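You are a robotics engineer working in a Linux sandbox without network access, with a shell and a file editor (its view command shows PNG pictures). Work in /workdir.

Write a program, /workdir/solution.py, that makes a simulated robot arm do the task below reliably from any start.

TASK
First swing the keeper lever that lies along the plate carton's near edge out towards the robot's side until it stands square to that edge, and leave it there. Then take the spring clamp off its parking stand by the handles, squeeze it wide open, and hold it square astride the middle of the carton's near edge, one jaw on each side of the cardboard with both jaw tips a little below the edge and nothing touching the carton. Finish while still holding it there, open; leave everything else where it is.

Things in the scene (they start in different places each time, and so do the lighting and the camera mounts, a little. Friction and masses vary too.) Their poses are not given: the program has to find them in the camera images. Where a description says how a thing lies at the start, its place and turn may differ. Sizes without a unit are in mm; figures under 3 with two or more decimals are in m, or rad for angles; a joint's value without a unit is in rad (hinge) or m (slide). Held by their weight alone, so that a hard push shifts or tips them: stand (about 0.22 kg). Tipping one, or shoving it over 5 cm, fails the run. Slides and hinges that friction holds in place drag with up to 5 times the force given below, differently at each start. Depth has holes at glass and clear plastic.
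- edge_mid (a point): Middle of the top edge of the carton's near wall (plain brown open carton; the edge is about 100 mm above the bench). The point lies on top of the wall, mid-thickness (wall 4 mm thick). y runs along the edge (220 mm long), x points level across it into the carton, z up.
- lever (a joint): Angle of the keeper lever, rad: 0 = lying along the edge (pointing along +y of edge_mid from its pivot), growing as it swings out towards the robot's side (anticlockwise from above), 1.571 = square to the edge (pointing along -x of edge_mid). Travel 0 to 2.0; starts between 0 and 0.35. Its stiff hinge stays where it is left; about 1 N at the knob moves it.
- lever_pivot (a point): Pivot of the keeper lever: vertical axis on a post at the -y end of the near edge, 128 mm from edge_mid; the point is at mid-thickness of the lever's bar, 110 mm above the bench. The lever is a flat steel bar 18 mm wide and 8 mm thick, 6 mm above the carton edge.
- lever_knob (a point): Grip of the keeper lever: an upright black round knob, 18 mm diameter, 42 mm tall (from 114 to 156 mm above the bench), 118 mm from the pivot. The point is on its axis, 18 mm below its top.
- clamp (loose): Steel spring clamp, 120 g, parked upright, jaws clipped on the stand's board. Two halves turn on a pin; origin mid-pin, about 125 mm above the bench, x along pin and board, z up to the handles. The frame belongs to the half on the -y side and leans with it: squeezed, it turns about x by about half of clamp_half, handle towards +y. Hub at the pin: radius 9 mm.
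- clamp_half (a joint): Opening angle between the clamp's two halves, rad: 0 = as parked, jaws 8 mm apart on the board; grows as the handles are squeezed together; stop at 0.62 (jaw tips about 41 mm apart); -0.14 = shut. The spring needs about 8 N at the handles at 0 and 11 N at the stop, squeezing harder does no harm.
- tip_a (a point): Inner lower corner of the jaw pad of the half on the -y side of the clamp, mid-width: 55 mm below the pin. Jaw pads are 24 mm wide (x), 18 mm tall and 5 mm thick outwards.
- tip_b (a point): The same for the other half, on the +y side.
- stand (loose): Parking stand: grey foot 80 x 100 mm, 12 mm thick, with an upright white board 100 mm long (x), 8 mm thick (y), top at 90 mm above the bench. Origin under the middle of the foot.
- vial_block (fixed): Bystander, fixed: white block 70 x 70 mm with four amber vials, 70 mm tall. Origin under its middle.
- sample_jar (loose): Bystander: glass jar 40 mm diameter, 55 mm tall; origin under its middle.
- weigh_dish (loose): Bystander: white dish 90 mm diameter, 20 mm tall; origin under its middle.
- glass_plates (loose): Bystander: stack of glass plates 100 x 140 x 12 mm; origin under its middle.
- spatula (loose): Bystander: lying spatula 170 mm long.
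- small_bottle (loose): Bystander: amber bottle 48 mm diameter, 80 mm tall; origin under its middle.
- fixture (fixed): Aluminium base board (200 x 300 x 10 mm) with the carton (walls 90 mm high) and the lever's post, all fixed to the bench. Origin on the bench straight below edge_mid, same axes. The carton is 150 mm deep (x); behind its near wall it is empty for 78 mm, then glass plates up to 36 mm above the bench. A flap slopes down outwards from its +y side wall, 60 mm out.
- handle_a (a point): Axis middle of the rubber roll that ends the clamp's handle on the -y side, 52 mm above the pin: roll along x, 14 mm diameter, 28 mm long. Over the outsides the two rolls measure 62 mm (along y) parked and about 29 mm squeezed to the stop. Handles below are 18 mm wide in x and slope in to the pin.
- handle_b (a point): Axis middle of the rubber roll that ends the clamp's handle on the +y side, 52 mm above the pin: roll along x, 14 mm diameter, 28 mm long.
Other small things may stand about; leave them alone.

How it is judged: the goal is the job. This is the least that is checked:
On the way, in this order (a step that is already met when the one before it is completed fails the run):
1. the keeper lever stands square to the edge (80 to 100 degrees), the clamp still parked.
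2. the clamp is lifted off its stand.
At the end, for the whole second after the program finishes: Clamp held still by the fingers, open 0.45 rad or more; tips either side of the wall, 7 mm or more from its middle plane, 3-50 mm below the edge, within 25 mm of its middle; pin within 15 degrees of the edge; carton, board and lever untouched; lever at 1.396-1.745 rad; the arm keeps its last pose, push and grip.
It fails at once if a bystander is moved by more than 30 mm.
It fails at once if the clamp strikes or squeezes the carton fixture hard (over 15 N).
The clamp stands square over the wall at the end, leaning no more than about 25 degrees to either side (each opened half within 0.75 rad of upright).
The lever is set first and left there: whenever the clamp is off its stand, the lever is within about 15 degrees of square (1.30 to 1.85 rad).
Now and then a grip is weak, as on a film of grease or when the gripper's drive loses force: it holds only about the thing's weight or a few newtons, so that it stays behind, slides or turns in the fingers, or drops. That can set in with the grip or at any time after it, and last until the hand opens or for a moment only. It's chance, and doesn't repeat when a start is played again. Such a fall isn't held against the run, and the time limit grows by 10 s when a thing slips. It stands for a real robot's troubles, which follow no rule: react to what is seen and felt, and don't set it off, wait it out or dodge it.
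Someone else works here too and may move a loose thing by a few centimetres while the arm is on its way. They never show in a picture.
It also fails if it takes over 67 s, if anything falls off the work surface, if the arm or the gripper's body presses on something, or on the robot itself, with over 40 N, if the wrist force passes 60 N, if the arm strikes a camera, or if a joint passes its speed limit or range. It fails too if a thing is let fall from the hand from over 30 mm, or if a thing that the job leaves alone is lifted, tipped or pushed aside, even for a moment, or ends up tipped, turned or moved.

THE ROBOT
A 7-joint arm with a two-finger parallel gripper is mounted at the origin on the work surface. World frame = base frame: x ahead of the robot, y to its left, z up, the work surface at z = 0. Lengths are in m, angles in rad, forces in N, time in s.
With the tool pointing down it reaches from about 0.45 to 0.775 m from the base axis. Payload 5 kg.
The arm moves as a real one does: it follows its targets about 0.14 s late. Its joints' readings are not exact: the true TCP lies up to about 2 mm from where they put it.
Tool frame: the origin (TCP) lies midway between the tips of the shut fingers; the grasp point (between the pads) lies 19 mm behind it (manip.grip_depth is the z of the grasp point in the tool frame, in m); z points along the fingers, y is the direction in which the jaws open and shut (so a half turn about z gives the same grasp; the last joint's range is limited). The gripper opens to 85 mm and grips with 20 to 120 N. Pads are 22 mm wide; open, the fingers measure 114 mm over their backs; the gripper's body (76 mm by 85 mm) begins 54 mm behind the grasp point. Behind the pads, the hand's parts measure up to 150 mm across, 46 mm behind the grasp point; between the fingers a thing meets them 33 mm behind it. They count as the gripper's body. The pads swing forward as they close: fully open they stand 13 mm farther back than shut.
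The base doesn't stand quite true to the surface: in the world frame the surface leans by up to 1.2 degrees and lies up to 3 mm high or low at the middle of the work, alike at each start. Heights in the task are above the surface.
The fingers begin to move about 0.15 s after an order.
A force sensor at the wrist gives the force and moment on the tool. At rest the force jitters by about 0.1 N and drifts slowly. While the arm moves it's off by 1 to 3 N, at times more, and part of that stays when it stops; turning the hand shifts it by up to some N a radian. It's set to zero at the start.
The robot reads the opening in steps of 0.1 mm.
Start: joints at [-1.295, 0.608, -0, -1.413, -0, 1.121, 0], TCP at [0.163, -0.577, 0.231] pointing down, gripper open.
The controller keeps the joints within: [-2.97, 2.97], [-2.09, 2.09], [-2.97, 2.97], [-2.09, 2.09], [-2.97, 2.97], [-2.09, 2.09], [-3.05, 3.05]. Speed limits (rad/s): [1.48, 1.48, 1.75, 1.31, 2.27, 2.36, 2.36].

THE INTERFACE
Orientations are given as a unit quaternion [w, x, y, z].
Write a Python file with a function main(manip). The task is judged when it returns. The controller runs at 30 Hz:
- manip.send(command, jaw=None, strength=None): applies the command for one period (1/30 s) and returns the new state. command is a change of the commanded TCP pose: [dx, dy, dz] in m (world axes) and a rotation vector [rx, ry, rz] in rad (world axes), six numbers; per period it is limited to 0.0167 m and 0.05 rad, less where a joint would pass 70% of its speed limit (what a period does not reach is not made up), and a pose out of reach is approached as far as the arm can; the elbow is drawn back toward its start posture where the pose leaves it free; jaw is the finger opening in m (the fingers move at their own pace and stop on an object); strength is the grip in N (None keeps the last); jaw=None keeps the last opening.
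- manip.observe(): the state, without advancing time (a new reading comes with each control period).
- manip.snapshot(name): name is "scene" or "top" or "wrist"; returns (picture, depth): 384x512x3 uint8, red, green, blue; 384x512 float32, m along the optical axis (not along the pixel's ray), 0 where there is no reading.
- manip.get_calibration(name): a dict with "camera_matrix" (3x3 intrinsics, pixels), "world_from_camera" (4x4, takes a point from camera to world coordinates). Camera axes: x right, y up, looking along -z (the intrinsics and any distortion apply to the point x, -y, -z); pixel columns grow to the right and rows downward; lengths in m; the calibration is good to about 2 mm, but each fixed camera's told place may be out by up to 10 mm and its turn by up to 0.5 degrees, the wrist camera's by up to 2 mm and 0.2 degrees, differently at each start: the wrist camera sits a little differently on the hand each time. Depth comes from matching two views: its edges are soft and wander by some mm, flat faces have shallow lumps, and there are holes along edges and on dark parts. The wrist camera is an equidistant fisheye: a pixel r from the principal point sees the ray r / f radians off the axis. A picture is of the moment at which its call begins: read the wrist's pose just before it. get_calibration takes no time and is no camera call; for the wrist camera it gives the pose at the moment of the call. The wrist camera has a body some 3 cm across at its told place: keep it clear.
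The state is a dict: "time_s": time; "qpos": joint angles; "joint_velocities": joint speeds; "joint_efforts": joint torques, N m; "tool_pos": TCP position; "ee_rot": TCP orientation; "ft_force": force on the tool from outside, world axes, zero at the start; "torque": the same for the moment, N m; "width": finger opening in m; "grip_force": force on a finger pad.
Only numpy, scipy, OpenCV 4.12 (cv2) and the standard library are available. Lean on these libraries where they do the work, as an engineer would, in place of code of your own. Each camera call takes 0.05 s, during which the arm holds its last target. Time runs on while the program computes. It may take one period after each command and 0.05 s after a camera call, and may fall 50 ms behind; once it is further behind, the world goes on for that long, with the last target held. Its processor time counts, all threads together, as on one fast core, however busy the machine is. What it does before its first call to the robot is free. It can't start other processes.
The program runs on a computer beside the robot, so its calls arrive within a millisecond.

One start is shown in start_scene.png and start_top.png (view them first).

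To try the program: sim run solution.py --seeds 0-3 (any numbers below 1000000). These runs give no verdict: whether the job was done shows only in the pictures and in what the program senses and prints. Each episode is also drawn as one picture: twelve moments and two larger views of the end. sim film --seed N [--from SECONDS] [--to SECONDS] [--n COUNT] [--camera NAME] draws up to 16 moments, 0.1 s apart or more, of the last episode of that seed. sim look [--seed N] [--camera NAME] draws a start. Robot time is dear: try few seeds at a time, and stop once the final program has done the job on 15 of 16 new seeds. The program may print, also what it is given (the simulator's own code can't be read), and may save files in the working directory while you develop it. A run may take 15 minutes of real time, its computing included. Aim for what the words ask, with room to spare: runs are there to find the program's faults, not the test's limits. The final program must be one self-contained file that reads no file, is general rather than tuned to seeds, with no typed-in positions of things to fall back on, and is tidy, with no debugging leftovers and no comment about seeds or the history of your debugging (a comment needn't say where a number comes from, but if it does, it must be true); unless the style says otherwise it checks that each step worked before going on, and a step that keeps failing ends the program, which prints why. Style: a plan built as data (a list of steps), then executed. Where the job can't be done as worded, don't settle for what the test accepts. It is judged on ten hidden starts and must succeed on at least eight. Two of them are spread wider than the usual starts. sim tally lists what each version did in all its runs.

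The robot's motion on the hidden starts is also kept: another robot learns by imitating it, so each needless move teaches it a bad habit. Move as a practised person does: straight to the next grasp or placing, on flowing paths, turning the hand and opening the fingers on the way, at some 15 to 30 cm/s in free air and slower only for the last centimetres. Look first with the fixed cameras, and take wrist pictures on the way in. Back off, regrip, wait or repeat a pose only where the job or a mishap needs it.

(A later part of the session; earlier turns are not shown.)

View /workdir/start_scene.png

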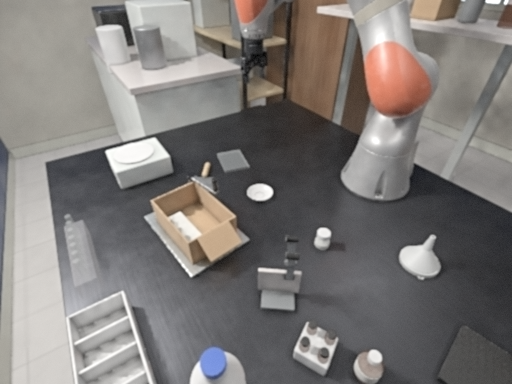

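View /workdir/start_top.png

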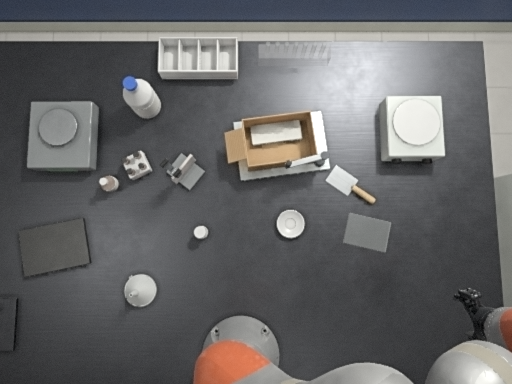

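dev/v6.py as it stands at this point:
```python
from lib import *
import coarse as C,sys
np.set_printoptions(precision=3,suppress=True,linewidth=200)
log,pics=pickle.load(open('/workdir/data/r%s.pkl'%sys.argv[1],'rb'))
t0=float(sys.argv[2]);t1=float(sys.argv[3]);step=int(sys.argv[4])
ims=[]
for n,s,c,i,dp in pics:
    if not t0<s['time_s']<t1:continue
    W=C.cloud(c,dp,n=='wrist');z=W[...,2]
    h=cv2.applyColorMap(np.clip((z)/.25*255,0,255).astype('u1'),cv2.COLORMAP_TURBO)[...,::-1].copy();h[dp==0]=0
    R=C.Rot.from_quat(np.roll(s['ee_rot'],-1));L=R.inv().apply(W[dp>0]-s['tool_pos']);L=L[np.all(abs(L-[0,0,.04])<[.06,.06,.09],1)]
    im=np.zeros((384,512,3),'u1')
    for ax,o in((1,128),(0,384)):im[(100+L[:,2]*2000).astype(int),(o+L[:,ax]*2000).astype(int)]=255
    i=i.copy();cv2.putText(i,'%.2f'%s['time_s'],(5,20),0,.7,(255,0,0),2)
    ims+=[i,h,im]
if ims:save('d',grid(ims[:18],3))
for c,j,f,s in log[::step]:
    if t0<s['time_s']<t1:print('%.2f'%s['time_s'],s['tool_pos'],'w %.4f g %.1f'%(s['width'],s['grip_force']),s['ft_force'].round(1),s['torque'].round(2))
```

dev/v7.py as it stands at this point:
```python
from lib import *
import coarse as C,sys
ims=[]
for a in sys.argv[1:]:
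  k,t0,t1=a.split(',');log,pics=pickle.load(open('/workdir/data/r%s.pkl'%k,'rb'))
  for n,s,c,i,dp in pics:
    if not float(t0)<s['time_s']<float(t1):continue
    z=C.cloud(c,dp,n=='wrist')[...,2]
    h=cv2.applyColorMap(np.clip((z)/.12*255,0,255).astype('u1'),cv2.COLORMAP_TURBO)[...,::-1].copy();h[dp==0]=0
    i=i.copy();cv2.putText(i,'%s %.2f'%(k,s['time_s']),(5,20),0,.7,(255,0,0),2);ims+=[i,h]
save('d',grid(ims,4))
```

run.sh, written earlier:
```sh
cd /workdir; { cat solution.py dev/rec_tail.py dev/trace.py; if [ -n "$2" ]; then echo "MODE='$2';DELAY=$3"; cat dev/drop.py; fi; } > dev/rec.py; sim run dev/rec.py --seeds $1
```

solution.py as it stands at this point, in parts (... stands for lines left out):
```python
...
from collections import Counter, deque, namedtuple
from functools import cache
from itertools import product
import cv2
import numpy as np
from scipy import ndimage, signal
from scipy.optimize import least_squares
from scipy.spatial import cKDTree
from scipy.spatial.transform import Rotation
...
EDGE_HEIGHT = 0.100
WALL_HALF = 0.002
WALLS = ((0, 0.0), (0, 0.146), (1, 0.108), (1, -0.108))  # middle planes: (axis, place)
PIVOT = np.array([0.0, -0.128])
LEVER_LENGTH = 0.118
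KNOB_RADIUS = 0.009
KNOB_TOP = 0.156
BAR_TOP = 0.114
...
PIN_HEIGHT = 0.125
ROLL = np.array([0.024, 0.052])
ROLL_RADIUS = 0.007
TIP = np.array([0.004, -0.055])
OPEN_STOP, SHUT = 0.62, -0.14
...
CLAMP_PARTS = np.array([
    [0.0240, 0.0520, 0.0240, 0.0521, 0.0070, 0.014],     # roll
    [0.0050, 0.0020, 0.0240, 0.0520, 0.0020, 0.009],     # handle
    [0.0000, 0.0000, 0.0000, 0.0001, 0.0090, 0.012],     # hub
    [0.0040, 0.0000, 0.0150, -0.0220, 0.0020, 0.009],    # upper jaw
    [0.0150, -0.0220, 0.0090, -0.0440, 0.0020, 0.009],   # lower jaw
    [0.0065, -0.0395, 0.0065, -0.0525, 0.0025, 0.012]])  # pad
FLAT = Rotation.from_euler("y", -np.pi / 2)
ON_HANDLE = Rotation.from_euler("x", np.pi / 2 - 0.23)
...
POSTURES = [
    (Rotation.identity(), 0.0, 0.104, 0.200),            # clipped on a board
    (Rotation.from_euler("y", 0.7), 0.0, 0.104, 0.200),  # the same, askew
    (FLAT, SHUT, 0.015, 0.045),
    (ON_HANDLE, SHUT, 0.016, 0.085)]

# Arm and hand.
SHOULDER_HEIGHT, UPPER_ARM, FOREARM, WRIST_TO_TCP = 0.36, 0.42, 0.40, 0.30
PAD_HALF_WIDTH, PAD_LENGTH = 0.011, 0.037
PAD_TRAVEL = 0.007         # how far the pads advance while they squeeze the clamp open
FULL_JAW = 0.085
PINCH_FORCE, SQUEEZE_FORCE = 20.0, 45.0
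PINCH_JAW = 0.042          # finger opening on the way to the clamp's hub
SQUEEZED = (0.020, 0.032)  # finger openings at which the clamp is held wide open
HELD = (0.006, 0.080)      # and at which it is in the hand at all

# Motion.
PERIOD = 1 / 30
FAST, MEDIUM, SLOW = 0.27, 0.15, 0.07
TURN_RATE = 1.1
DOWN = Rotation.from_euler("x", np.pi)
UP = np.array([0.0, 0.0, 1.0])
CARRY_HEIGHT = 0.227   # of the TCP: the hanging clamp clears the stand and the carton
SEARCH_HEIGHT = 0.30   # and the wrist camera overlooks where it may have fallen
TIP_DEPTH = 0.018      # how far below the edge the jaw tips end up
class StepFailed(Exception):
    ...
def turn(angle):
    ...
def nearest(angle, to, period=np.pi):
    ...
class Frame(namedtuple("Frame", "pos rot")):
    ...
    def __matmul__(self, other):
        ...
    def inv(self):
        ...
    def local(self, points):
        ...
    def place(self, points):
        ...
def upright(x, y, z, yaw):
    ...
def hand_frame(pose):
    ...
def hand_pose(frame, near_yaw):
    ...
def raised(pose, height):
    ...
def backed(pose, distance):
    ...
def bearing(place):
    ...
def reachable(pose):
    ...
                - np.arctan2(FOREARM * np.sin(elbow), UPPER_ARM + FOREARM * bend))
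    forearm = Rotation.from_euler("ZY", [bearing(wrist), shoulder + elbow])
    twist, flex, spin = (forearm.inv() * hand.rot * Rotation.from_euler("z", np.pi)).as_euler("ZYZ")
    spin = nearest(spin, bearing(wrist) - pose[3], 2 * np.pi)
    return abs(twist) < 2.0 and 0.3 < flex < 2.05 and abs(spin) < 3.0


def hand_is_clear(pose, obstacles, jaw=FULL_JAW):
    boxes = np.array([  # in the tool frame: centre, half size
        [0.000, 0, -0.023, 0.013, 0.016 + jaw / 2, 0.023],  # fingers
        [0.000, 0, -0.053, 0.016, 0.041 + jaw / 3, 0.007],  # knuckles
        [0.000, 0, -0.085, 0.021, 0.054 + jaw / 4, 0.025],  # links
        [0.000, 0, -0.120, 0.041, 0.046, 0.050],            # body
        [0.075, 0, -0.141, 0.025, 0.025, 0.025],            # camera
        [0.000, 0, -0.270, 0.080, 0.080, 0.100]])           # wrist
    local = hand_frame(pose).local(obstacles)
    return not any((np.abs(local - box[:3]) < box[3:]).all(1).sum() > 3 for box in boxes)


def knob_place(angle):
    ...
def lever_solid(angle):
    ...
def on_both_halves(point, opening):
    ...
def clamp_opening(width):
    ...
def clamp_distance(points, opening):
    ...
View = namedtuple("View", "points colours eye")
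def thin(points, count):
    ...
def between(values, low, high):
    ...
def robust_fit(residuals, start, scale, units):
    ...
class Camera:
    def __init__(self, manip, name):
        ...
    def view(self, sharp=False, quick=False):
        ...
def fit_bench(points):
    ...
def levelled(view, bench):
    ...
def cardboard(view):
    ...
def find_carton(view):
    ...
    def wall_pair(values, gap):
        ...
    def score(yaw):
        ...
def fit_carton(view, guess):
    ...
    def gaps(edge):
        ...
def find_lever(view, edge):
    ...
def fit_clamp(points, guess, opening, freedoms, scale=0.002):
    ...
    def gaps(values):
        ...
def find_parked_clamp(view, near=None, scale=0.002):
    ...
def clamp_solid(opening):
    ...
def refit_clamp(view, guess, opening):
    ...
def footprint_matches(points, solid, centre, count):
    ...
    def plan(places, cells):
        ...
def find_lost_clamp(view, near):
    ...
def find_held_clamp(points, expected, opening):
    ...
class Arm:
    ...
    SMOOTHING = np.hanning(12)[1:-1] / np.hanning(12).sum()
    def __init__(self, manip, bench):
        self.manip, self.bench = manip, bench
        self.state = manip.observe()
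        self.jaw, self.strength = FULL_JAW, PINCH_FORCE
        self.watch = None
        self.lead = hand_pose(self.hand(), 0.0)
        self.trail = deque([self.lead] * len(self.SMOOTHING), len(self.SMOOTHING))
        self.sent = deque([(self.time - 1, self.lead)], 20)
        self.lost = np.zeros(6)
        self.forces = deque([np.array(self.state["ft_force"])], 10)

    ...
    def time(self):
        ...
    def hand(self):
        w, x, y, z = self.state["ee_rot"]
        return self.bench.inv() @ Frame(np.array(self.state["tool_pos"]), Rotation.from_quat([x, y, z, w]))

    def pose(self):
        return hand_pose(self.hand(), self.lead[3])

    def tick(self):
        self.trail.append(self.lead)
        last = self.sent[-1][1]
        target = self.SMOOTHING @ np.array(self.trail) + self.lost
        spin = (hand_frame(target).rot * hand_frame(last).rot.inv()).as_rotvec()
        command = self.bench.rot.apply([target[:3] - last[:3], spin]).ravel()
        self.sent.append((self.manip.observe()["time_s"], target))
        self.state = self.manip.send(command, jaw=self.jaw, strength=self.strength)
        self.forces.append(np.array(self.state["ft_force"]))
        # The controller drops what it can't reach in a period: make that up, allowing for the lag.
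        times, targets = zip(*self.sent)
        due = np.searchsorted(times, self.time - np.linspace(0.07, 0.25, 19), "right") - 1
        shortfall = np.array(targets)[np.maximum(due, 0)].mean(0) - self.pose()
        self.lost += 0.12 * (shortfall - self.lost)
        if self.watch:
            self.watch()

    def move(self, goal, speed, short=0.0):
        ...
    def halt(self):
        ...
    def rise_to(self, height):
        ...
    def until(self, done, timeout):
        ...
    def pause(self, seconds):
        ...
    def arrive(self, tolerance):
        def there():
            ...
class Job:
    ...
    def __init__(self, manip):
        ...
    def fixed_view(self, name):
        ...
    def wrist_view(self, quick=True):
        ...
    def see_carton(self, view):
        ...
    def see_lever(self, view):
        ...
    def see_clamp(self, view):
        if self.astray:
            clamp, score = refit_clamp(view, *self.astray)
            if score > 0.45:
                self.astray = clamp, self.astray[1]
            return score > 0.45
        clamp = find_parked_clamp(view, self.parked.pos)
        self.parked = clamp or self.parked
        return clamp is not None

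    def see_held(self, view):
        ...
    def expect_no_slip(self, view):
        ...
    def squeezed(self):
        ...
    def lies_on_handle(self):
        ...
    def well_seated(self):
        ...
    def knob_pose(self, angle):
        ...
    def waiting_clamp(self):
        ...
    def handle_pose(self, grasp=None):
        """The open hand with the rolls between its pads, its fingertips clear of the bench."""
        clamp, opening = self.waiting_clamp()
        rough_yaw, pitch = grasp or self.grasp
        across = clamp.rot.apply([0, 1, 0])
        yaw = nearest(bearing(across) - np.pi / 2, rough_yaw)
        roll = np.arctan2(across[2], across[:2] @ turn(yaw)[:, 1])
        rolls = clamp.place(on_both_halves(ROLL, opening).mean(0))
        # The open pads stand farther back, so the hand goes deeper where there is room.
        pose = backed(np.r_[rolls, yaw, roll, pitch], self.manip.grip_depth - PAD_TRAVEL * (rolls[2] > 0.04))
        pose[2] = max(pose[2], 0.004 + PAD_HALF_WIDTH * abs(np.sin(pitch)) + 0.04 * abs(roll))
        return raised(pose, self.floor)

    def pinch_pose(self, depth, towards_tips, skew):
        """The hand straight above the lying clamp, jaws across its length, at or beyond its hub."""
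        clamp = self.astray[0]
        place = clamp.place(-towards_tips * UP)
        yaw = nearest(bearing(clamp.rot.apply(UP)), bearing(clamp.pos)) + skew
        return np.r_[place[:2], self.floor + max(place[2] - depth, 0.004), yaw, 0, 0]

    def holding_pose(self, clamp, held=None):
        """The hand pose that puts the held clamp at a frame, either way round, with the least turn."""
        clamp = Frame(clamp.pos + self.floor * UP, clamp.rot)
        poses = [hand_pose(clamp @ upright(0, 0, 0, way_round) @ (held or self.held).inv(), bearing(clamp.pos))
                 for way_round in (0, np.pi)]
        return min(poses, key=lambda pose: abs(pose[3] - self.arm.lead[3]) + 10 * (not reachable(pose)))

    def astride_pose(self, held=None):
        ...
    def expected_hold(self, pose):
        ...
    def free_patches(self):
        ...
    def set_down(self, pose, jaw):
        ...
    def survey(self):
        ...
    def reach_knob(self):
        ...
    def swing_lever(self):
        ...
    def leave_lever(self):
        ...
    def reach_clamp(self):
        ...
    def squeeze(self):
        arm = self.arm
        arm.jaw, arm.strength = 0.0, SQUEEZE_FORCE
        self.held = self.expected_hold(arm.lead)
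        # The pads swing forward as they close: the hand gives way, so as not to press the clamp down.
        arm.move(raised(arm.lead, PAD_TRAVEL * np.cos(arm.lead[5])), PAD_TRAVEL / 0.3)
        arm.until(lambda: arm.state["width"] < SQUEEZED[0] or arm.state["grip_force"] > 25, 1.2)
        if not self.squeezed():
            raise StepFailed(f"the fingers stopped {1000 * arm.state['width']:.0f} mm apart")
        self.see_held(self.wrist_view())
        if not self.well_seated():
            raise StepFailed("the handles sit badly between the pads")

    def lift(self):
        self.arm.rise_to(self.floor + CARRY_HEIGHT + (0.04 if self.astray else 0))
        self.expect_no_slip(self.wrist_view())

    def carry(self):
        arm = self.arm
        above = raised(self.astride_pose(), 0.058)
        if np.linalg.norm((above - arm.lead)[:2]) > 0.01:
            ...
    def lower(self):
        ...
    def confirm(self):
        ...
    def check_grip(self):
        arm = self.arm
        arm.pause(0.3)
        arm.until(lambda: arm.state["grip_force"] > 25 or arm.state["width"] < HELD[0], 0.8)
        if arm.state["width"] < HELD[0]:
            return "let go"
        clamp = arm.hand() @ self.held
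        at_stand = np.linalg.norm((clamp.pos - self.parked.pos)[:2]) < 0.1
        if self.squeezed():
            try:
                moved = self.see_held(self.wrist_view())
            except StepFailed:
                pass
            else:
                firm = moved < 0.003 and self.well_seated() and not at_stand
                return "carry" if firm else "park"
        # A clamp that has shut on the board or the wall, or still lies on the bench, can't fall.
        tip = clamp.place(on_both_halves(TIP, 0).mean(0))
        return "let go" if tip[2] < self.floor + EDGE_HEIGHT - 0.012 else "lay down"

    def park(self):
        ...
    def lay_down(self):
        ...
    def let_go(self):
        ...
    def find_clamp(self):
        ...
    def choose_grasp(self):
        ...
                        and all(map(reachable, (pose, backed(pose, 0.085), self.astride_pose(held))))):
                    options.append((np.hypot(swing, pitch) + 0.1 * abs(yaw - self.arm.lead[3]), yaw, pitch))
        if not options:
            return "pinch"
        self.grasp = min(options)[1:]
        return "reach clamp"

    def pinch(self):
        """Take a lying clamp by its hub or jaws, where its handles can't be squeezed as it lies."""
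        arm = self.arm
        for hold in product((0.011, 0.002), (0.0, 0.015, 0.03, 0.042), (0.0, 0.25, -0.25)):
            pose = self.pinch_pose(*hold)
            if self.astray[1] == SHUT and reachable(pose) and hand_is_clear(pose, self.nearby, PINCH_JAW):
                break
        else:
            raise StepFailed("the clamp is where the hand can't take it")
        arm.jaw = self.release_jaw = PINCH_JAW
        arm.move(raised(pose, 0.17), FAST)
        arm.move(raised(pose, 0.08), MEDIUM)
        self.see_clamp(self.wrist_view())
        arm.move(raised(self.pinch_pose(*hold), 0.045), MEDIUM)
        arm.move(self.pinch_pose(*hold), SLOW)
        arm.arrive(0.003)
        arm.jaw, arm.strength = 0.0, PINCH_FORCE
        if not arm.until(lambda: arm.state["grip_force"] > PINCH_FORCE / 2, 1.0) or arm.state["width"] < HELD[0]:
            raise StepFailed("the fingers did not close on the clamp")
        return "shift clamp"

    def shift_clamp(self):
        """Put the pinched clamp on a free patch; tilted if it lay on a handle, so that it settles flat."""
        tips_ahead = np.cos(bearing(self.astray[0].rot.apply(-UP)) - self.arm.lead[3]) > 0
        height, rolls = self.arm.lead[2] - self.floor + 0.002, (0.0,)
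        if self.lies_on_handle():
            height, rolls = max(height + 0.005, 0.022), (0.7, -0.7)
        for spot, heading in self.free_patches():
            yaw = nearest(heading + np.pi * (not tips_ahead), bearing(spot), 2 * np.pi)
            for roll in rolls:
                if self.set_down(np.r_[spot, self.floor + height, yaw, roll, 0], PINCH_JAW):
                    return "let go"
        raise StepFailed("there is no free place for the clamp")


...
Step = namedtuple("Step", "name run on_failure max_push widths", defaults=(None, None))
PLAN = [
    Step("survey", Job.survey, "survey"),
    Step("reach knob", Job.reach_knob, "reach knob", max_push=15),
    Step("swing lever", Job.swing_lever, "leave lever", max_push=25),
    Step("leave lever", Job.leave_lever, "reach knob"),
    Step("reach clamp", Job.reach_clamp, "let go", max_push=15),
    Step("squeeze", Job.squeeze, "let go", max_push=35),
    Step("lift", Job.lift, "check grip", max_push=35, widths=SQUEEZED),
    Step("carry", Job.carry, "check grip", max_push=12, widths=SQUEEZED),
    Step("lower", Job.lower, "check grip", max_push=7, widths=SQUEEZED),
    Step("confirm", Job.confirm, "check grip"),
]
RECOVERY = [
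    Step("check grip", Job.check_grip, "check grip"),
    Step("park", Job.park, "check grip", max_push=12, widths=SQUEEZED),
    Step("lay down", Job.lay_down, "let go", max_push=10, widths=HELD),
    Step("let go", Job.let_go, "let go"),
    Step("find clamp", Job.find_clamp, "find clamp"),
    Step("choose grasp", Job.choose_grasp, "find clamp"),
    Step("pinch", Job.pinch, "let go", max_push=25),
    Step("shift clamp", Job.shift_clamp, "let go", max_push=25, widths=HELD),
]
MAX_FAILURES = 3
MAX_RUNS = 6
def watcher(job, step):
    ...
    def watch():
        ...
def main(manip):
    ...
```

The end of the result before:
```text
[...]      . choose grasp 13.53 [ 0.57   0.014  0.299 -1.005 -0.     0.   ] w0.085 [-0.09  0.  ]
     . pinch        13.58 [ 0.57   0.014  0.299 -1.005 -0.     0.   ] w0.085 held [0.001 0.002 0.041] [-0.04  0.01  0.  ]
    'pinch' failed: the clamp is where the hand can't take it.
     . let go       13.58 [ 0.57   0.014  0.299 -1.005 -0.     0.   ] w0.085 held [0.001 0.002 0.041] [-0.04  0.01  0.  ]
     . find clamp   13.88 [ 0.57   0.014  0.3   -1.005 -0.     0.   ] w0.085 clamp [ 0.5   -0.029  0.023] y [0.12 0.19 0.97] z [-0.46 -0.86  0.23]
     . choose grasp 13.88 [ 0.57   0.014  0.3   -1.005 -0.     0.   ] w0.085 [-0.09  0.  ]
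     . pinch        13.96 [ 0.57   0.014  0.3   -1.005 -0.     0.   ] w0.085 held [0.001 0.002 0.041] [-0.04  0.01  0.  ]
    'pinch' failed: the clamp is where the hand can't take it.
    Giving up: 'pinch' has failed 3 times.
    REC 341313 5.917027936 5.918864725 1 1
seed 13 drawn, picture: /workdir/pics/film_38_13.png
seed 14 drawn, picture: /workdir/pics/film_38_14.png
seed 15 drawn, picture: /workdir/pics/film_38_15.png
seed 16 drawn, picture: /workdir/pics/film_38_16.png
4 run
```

```bash
cd /workdir/dev; python3 v6.py 363938 15.9 17 2 ; python3 v7.py 367526,12,13 341313,12,13 363938,16,22
```

View /workdir/pics/d.png

View /workdir/pics/film_38_15.png

```text
15.96 [0.517 0.157 0.019] w 0.0850 g 0.0 [-0.1 -0.1 -0.2] [0.58 0.39 0.01]
16.02 [0.518 0.156 0.016] w 0.0850 g 0.0 [-0.2  0.1 -0.2] [0.59 0.39 0.01]
16.09 [0.519 0.154 0.015] w 0.0850 g 0.0 [ 0.1 -0.2 -0.3] [0.58 0.39 0.01]
16.16 [0.519 0.154 0.014] w 0.0836 g 0.0 [-0.   0.1 -0.5] [0.6  0.37 0.02]
16.23 [0.519 0.153 0.014] w 0.0750 g 0.0 [ 0.1  0.2 -0.2] [ 0.6   0.39 -0.01]
16.29 [0.519 0.153 0.014] w 0.0659 g 9.7 [-2.2  3.5 19.2] [-1.06 -0.58 -0.04]
16.36 [0.52  0.153 0.015] w 0.0561 g 10.6 [-2.2  3.7 22.1] [-1.4  -0.86 -0.02]
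16.43 [0.52  0.153 0.017] w 0.0460 g 11.6 [-2.5  3.1 26.2] [-1.86 -1.05 -0.08]
16.49 [0.52  0.153 0.018] w 0.0356 g 12.3 [-2.5  2.5 24. ] [-1.8  -0.97 -0.09]
16.56 [0.52  0.153 0.018] w 0.0254 g 44.9 [-5.5  5.3 41.5] [-3.22 -1.74 -0.24]
16.68 [0.52  0.153 0.018] w 0.0253 g 43.2 [-0.6  2.4 27.1] [-2.15 -1.54  0.1 ]
16.74 [0.52  0.153 0.018] w 0.0253 g 43.2 [ 1.2  1.3 20.4] [-1.5  -1.31  0.23]
16.81 [0.519 0.153 0.019] w 0.0251 g 44.2 [-0.4 -0.1 -1.8] [0.73 0.47 0.02]
16.88 [0.519 0.153 0.022] w 0.0251 g 44.3 [-0.4 -0.6 -1.8] [0.81 0.54 0.  ]
16.94 [0.519 0.153 0.028] w 0.0251 g 44.3 [ 0.6 -0.2 -1.7] [0.8  0.52 0.02]
```

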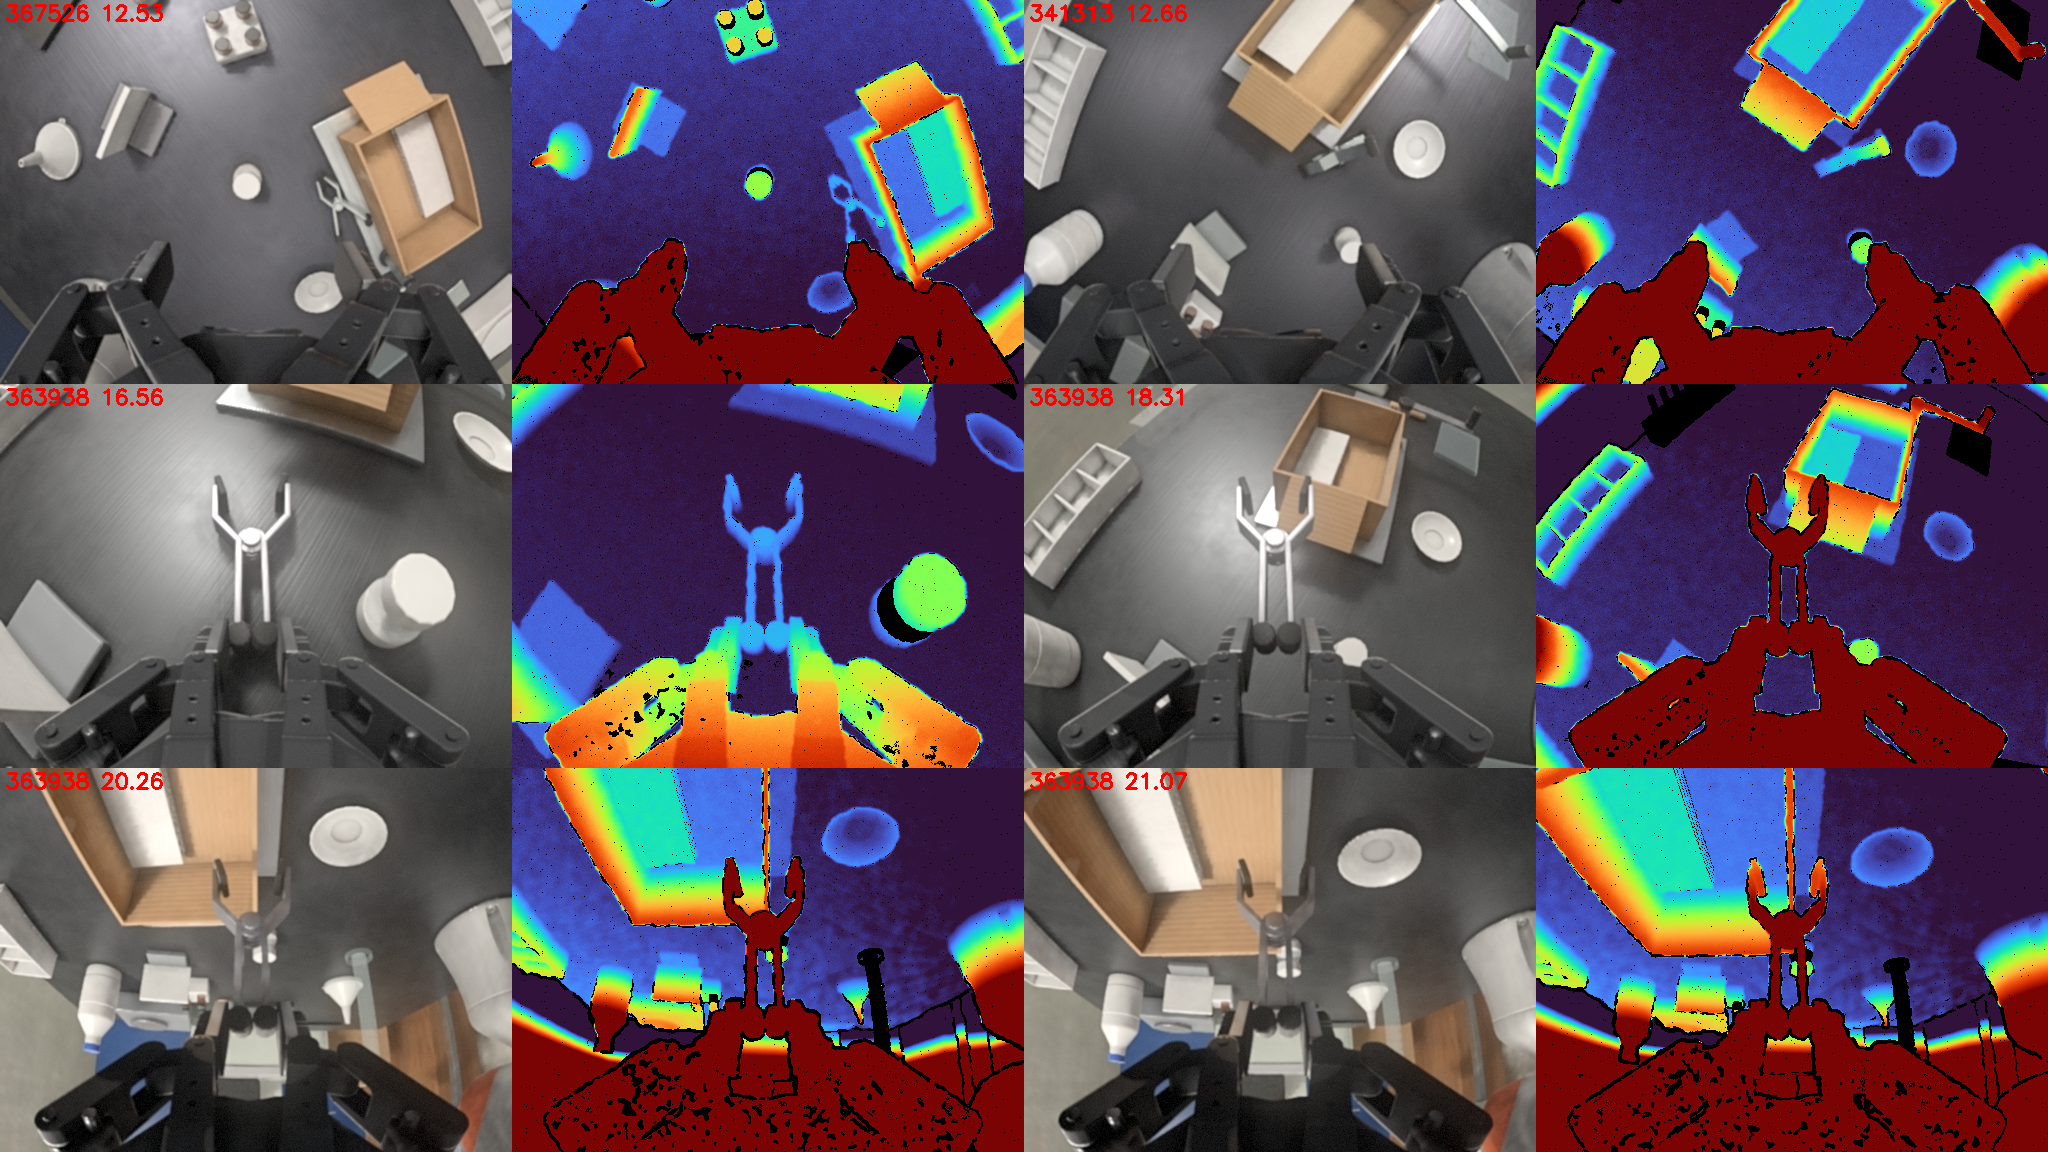

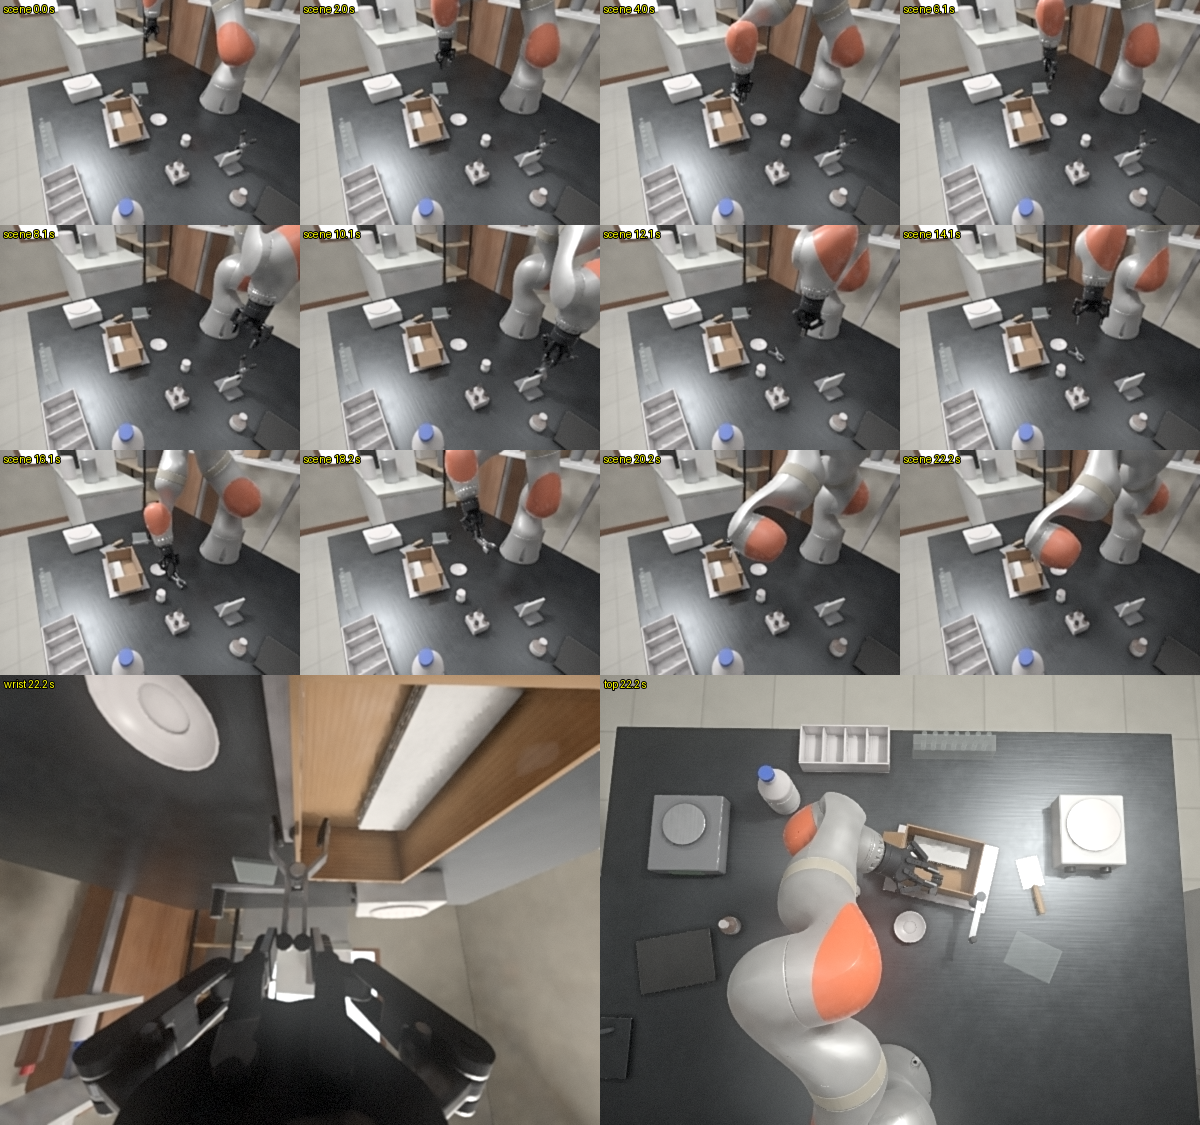

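```bash
cd /workdir; python3 - <<'E'
s=open('solution.py').read()
def rep(a,b):
    global s
    assert a in s,a
    s=s.replace(a,b)
def cut(a,b,new):
    global s
    i=s.index(a);j=s.index(b,i);s=s[:i]+new+s[j:]
cut("    def pinch_pose","    def holding_pose",'''    def pinch_pose(self, point, roll, depth, skew):
        """The hand above a point of the lying clamp, jaws across the clamp's length."""
        clamp = self.astray[0]
        yaw = nearest(bearing(clamp.rot.apply(UP)), bearing(clamp.pos)) + skew
        pose = backed(np.r_[clamp.place(np.array(point)), yaw, roll, 0], -depth)
        pose[2] = self.floor + max(pose[2], fingertip_clearance(roll, 0, PINCH_JAW))
        return pose

''')
rep('''        pose[2] = max(pose[2], 0.004 + PAD_HALF_WIDTH * abs(np.sin(pitch)) + 0.04 * abs(roll))
        return raised(pose, self.floor)
''','''        pose[2] = self.floor + max(pose[2], fingertip_clearance(roll, pitch, FULL_JAW))
        return pose
''')
rep('''def hand_is_clear''','''def fingertip_clearance(roll, pitch, jaw):
    """The least TCP height at which the tilted fingers stay off the bench."""
    return 0.004 + PAD_HALF_WIDTH * abs(np.sin(pitch)) + (0.005 + jaw / 2) * abs(np.sin(roll))


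def hand_is_clear''')
cut("    def pinch(self)","            pose = self.pinch_pose(*hold)",'''    def pinch(self):
        """Take a lying clamp wherever there is room, when its handles can't be squeezed as it lies."""
        arm = self.arm
        points = [-distance * UP for distance in (0.0, 0.015, 0.03, 0.045)]
        if self.lies_on_handle():
            points.append(max(on_both_halves(ROLL, SHUT), key=lambda roll: self.astray[0].place(roll)[2]))
        for roll, depth, skew, point in product((0, 0.4, -0.4), (0.011, 0.003), (0, 0.25, -0.25), points):
            hold = point, roll, depth, skew
''')
rep('''        arm.move(raised(pose, 0.17), FAST)
        arm.move(raised(pose, 0.08), MEDIUM)
''','''        arm.move(backed(pose, 0.17), FAST)
        arm.move(backed(pose, 0.08), MEDIUM)
''')
rep("arm.move(raised(self.pinch_pose(*hold), 0.045), MEDIUM)","arm.move(backed(self.pinch_pose(*hold), 0.045), MEDIUM)")
rep('''            raise StepFailed("the fingers did not close on the clamp")
''','''            raise StepFailed("the fingers did not close on the clamp")
        # The closing pads have turned the clamp square to themselves.
        self.held = hand_frame(raised(self.pinch_pose(point, 0, depth, 0), -self.floor)).inv() @ self.astray[0]
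''')
cut("        tips_ahead = np.cos","        raise StepFailed(\"there is no free place for the clamp\")",'''        self.arm.move(backed(self.arm.lead, 0.08), MEDIUM)
        tips_ahead = self.held.rot.apply(-UP)[0] > 0
        for (spot, heading), roll in ((patch, roll) for patch in self.free_patches()
                                      for roll in ((0.7, -0.7) if self.lies_on_handle() else (0.0,))):
            pose = np.r_[0, 0, 0, nearest(heading + np.pi * (not tips_ahead), bearing(spot), 2 * np.pi), roll, 0]
            clamp = hand_frame(pose) @ self.held
            lowest = clamp.place(clamp_solid(SHUT))[:, 2].min()
            pose[:2] = spot - clamp.pos[:2]
            pose[2] = self.floor + max(0.005 - lowest, fingertip_clearance(roll, 0, PINCH_JAW) + 0.002)
            if self.set_down(pose, PINCH_JAW):
                return "let go"
''')
rep('''        # The pads swing forward as they close: the hand gives way, so as not to press the clamp down.
        arm.move(raised(arm.lead, PAD_TRAVEL * np.cos(arm.lead[5])), PAD_TRAVEL / 0.3)
''','''        if self.astray:
            # The pads swing forward as they close: the hand gives way, so as not to press the clamp down.
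            arm.move(raised(arm.lead, PAD_TRAVEL), PAD_TRAVEL / 0.3)
''')
rep("arm.jaw, arm.strength = 0.0, SQUEEZE_FORCE","arm.jaw, arm.strength = 0.0, LIGHT_GRIP")
rep("PINCH_FORCE, SQUEEZE_FORCE = 20.0, 45.0","LIGHT_GRIP, FIRM_GRIP = 22.0, 45.0")
s=s.replace('''arm.state["grip_force"] > PINCH_FORCE / 2''','''arm.gripping()''').replace("PINCH_FORCE","LIGHT_GRIP").replace('''arm.state["grip_force"] > 25''','arm.gripping()')
rep("arm.until(lambda: arm.gripping(), 1.0)","arm.until(arm.gripping, 1.0)")
rep('''    def tick(self)''','''    def gripping(self):
        """Whether the fingers press harder than the clamp's spring can push back."""
        return self.state["grip_force"] > 17

    def tick(self)''')
rep('''    def lift(self):
''','''    def lift(self):
        self.arm.strength = FIRM_GRIP
''')
open('solution.py','w').write(s)
E
cat >> dev/drop.py <<'E'
if MODE in('slip1','slip2','moved'):
    def _hook(j,n):
        if _F.get('done'):return
        if (MODE,n) in(('slip1','squeeze'),('slip2','lift')):
            j.held=Frame(j.held.pos-[0,0,.007],j.held.rot);_F['done']=1
        if (MODE,n)==('moved','survey'):
            j.parked=j.parked@upright(.03,-.035,0,.3);_F['done']=1
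E
F="survey|knob|lever  |drawn"; bash dev/run.sh 13-13 drop 1.0 | grep -v -E "$F";bash dev/run.sh 16-16 drop 1.0 | grep -v -E "$F"; bash dev/run.sh 17-17 weak 1.0 | grep -v -E "$F"; bash dev/run.sh 18-18 slip1 1.0 | grep -v -E "$F"
```

```text
seed 13: ran (21.76 s, 0.61 s of it while the program computed)
  peaks (forces smoothed over 0.04 s; joint_speed as a share of its limit): {'wrist_N': 23.73, 'joint_speed': 0.56}
  printed:
     . reach clamp  8.88 [ 0.37   0.268  0.155  0.434 -0.     0.   ] w0.085 clamp [0.37  0.268 0.124] y [-0.42  0.91  0.  ] z [0. 0. 1.]
     . squeeze      9.50 [ 0.37   0.268  0.148  0.433 -0.    -0.   ] w0.027 held [0.001 0.001 0.039] [-0.01  0.    0.  ]
     . lift         10.08 [ 0.371  0.268  0.185  0.433 -0.    -0.   ] w0.026 held [0.001 0.001 0.039] [-0.    0.01 -0.  ]
     . carry        10.72 [ 0.421  0.19   0.226  0.684  0.001 -0.002] w0.037 held [0.001 0.001 0.039] [-0.    0.01 -0.  ]
    'carry' failed: the grip changed to 37 mm.
     . check grip   11.72 [ 0.463  0.124  0.227  0.898  0.002 -0.004] w0.004 held [0.001 0.001 0.039] [-0.    0.01 -0.  ]
     . let go       11.75 [ 0.463  0.124  0.227  0.898  0.002 -0.004] w0.001 held [0.001 0.001 0.039] [-0.    0.01 -0.  ]
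     . find clamp   13.01 [ 0.463  0.124  0.297  0.898 -0.    -0.001] w0.085 clamp [0.487 0.013 0.012] y [-0.97  0.24 -0.  ] z [-0.24 -0.97  0.04]
     . choose grasp 13.06 [ 0.463  0.124  0.297  0.898 -0.    -0.001] w0.085 [ 1.32 -0.17]
     . reach clamp  15.29 [ 0.476 -0.034  0.011  1.319  0.005 -0.175] w0.085 clamp [0.488 0.013 0.013] y [-0.97  0.25  0.01] z [-0.25 -0.97  0.02]
     . squeeze      15.91 [ 0.477 -0.033  0.011  1.318  0.004 -0.175] w0.026 held [ 0.056 -0.002  0.009] [ 0.02 -1.38  0.02]
     . lift         17.66 [ 0.476 -0.033  0.222  1.318  0.005 -0.175] w0.025 held [ 0.057 -0.002  0.011] [ 0.03 -1.36  0.02]
     . carry        19.57 [ 0.575 -0.048  0.238  1.457 -0.034  1.355] w0.025 held [ 0.057 -0.002  0.01 ] [ 0.04 -1.38  0.04]
     . lower        20.41 [ 0.575 -0.05   0.192  1.452 -0.051  1.382] w0.025 held [ 0.057 -0.002  0.01 ] [ 0.04 -1.38  0.04]
    The clamp is astride the edge: tips 22 and 19 mm either side of the wall, 16 mm below the edge, 1 mm from its middle; lever at 91 degrees.
     . confirm      20.46 [ 0.575 -0.05   0.192  1.452 -0.051  1.382] w0.025 held [ 0.056 -0.002  0.01 ] [ 0.05 -1.39  0.04]
    REC 367526 3.429329842 3.429500996 1 1
1 run
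seed 16: ran (38.45 s, 0.92 s of it while the program computed)
  peaks (forces smoothed over 0.04 s; joint_speed as a share of its limit): {'wrist_N': 29.76, 'joint_speed': 0.7}
  printed:
     . reach clamp  8.50 [ 0.61   0.199  0.153 -0.366 -0.     0.   ] w0.085 clamp [0.61  0.199 0.125] y [0.36 0.93 0.  ] z [0. 0. 1.]
     . squeeze      9.12 [ 0.61   0.199  0.146 -0.367 -0.     0.   ] w0.027 held [0.001 0.002 0.039] [-0.04  0.   -0.  ]
     . lift         9.70 [ 0.611  0.199  0.183 -0.367  0.    -0.   ] w0.026 held [0.001 0.002 0.039] [-0.04  0.01 -0.  ]
     . carry        10.33 [ 0.591  0.108  0.223 -0.68   0.009 -0.002] w0.037 held [0.001 0.002 0.039] [-0.04  0.01 -0.  ]
    'carry' failed: the grip changed to 37 mm.
     . check grip   11.33 [ 0.574  0.032  0.224 -0.945  0.017 -0.004] w0.004 held [0.001 0.002 0.039] [-0.04  0.01 -0.  ]
     . let go       11.37 [ 0.574  0.032  0.224 -0.945  0.017 -0.004] w0.001 held [0.001 0.002 0.039] [-0.04  0.01 -0.  ]
     . find clamp   12.41 [ 0.574  0.032  0.297 -0.945  0.001 -0.001] w0.085 clamp [ 0.467 -0.027  0.013] y [-0.56  0.83 -0.  ] z [-0.83 -0.56  0.03]
     . choose grasp 12.41 [ 0.574  0.032  0.297 -0.945  0.001 -0.001] w0.085 [-0.11  0.  ]
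     . pinch        15.97 [ 0.465 -0.029  0.001  0.579 -0.     0.   ] w0.029 held [ 0.     0.    -0.009] [ 0.01 -1.54 -0.01]
     . shift clamp  21.48 [ 0.5    0.019  0.008 -1.463 -0.     0.   ] w0.029 held [ 0.     0.    -0.009] [ 0.01 -1.54 -0.01]
     . let go       23.24 [ 0.5    0.019  0.187 -1.463  0.    -0.   ] w0.042 held [ 0.     0.    -0.009] [ 0.01 -1.54 -0.01]
     . find clamp   24.08 [ 0.5    0.019  0.292 -1.463  0.001 -0.   ] w0.085 clamp [0.5   0.02  0.013] y [ 1.    0.08 -0.02] z [-0.08  1.    0.02]
     . choose grasp 24.08 [ 0.5    0.019  0.292 -1.463  0.001 -0.   ] w0.085 [-1.49 -0.7 ]
     . reach clamp  26.25 [ 0.498  0.059  0.012 -1.495 -0.003 -0.698] w0.085 clamp [0.501 0.017 0.012] y [ 1.    0.08 -0.  ] z [-0.08  1.    0.02]
     . squeeze      26.58 [ 0.498  0.055  0.009 -1.495 -0.003 -0.698] w0.063 held [0.035 0.    0.035] [-0.   -0.85 -0.  ]
    'squeeze' failed: the fingers stopped 63 mm apart.
     . let go       28.58 [ 0.496  0.093  0.186 -1.495 -0.003 -0.698] w0.085 held [0.035 0.    0.035] [-0.   -0.85 -0.  ]
     . find clamp   29.87 [ 0.495  0.093  0.292 -1.334 -0.    -0.076] w0.085 clamp [0.496 0.023 0.012] y [ 1.   -0.03 -0.  ] z [0.03 1.   0.02]
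     . choose grasp 29.92 [ 0.495  0.093  0.292 -1.334 -0.    -0.076] w0.085 [-1.6 -0.7]
     . reach clamp  32.02 [ 0.498  0.063  0.012 -1.586 -0.007 -0.698] w0.085 clamp [0.498 0.021 0.012] y [ 1.   -0.02 -0.01] z [0.02 1.   0.02]
     . squeeze      32.63 [ 0.498  0.059  0.012 -1.586 -0.007 -0.698] w0.026 held [0.038 0.007 0.037] [-0.1  -0.86 -0.04]
     . lift         34.35 [ 0.498  0.059  0.22  -1.586 -0.007 -0.698] w0.025 held [0.038 0.006 0.038] [-0.1  -0.84 -0.05]
     . carry        36.27 [ 0.53  -0.172  0.232 -1.639  0.115  0.823] w0.025 held [0.038 0.006 0.038] [-0.12 -0.86 -0.05]
     . lower        37.10 [ 0.531 -0.175  0.188 -1.644  0.123  0.862] w0.025 held [0.038 0.006 0.038] [-0.12 -0.86 -0.05]
    The clamp is astride the edge: tips 20 and 21 mm either side of the wall, 17 mm below the edge, 0 mm from its middle; lever at 90 degrees.
     . confirm      37.15 [ 0.531 -0.175  0.188 -1.644  0.123  0.862] w0.025 held [0.039 0.006 0.038] [-0.11 -0.86 -0.05]
    REC 341313 5.169109428 5.169892333 1 1
1 run
seed 17: ran (28.69 s, 0.64 s of it while the program computed)
  peaks (forces smoothed over 0.04 s; joint_speed as a share of its limit): {'wrist_N': 29.06, 'joint_speed': 0.7}
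  printed:
     . reach clamp  8.50 [ 0.612  0.132  0.154 -0.14  -0.     0.   ] w0.085 clamp [0.612 0.132 0.124] y [0.14 0.99 0.  ] z [0. 0. 1.]
     . squeeze      9.12 [ 0.612  0.132  0.147 -0.14  -0.     0.   ] w0.027 held [ 0.001 -0.001  0.039] [ 0.02  0.01 -0.  ]
     . lift         9.70 [ 0.612  0.132  0.184 -0.14  -0.    -0.   ] w0.026 held [ 0.001 -0.002  0.039] [ 0.03  0.   -0.  ]
     . carry        10.33 [ 0.592  0.05   0.224 -0.517 -0.007 -0.   ] w0.037 held [ 0.001 -0.002  0.039] [ 0.03  0.   -0.  ]
    'carry' failed: the grip changed to 37 mm.
     . check grip   11.50 [ 0.574 -0.019  0.225 -0.837 -0.012 -0.001] w0.063 held [ 0.001 -0.002  0.039] [ 0.03  0.   -0.  ]
     . lay down     16.57 [ 0.444  0.196  0.063  2.467  0.    -0.995] w0.063 held [ 0.001 -0.002  0.039] [ 0.03  0.   -0.  ]
     . let go       18.17 [ 0.484  0.164  0.185  2.467 -0.    -0.995] w0.085 held [ 0.001 -0.002  0.039] [ 0.03  0.   -0.  ]
     . find clamp   19.88 [ 0.483  0.164  0.294  1.881 -0.028 -0.077] w0.085 clamp [0.433 0.195 0.012] y [-0.7  -0.72 -0.01] z [ 0.72 -0.7   0.02]
     . choose grasp 19.88 [ 0.483  0.164  0.294  1.881 -0.028 -0.077] w0.085 [ 2.37 -0.17]
     . reach clamp  21.97 [ 0.468  0.161  0.01   2.374 -0.004 -0.175] w0.085 clamp [0.434 0.194 0.013] y [-0.69 -0.72 -0.  ] z [ 0.72 -0.69  0.02]
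     . squeeze      22.58 [ 0.468  0.162  0.01   2.375 -0.005 -0.174] w0.026 held [ 0.056 -0.001  0.009] [ 0.01 -1.38  0.01]
     . lift         24.33 [ 0.467  0.162  0.221  2.375 -0.004 -0.175] w0.025 held [ 0.056 -0.001  0.011] [ 0.01 -1.36  0.01]
     . carry        26.45 [ 0.532 -0.191  0.235  1.535 -0.018  1.355] w0.025 held [ 0.056 -0.001  0.01 ] [ 0.01 -1.38  0.01]
     . lower        27.28 [ 0.53  -0.194  0.191  1.505 -0.015  1.382] w0.025 held [ 0.056 -0.001  0.01 ] [ 0.01 -1.38  0.01]
    The clamp is astride the edge: tips 20 and 21 mm either side of the wall, 16 mm below the edge, 0 mm from its middle; lever at 90 degrees.
     . confirm      27.33 [ 0.53  -0.194  0.191  1.505 -0.015  1.382] w0.025 held [ 0.055 -0.     0.009] [ 0.01 -1.38  0.  ]
    REC 369142 3.199135483 3.200286911 1 1
1 run
seed 18: ran (22.69 s, 0.46 s of it while the program computed)
  peaks (forces smoothed over 0.04 s; joint_speed as a share of its limit): {'wrist_N': 4.43, 'joint_speed': 0.48}
  printed:
     . reach clamp  8.22 [ 0.509  0.129  0.153 -0.434 -0.     0.   ] w0.085 clamp [0.509 0.129 0.124] y [0.42 0.91 0.  ] z [0. 0. 1.]
     . squeeze      8.84 [ 0.509  0.129  0.146 -0.434 -0.    -0.   ] w0.027 held [ 0.001 -0.     0.039] [ 0.01  0.01 -0.  ]
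     . lift         9.43 [ 0.51   0.129  0.183 -0.434  0.    -0.   ] w0.026 held [-0.001  0.001  0.029] [ 0.07  0.03 -0.  ]
    'lift' failed: the clamp has slipped by 5 mm.
     . check grip   9.74 [ 0.51   0.129  0.217 -0.434  0.    -0.   ] w0.026 held [-0.     0.002  0.028] [ 0.07  0.02 -0.  ]
     . park         11.28 [ 0.51   0.132  0.14  -0.435 -0.066 -0.023] w0.026 held [-0.     0.002  0.028] [ 0.07  0.02 -0.  ]
     . let go       12.44 [ 0.511  0.136  0.188 -0.435 -0.068 -0.024] w0.085 held [-0.     0.002  0.028] [ 0.07  0.02 -0.  ]
     . find clamp   13.35 [ 0.511  0.136  0.292 -0.435 -0.006 -0.003] w0.085 clamp [0.511 0.13  0.114] y [-0.43 -0.9  -0.01] z [-0.01 -0.    1.  ]
     . choose grasp 13.43 [ 0.511  0.136  0.292 -0.435 -0.006 -0.003] w0.085 [2.69 0.  ]
     . reach clamp  17.32 [ 0.514  0.127  0.144  2.701  0.014 -0.   ] w0.085 clamp [0.515 0.126 0.115] y [-0.43 -0.9   0.01] z [-0.02  0.02  1.  ]
     . squeeze      17.94 [0.514 0.127 0.143 2.701 0.014 0.   ] w0.027 held [-0.001  0.003  0.041] [-0.04  0.03  0.  ]
     . lift         18.79 [0.514 0.127 0.221 2.7   0.014 0.   ] w0.026 held [-0.001  0.003  0.041] [-0.04  0.02  0.  ]
     . carry        20.51 [ 0.638 -0.05   0.219  1.378  0.039 -0.024] w0.026 held [-0.001  0.003  0.041] [-0.04  0.03  0.  ]
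     . lower        21.34 [ 0.641 -0.054  0.172  1.364  0.041 -0.025] w0.026 held [-0.001  0.003  0.041] [-0.04  0.03  0.  ]
    The clamp is astride the edge: tips 21 and 20 mm either side of the wall, 17 mm below the edge, 0 mm from its middle; lever at 90 degrees.
     . confirm      21.39 [ 0.641 -0.054  0.172  1.364  0.041 -0.025] w0.026 held [-0.001  0.003  0.041] [-0.04  0.03  0.  ]
    REC 355122 3.312968724 3.313744747 1 1
1 run
```

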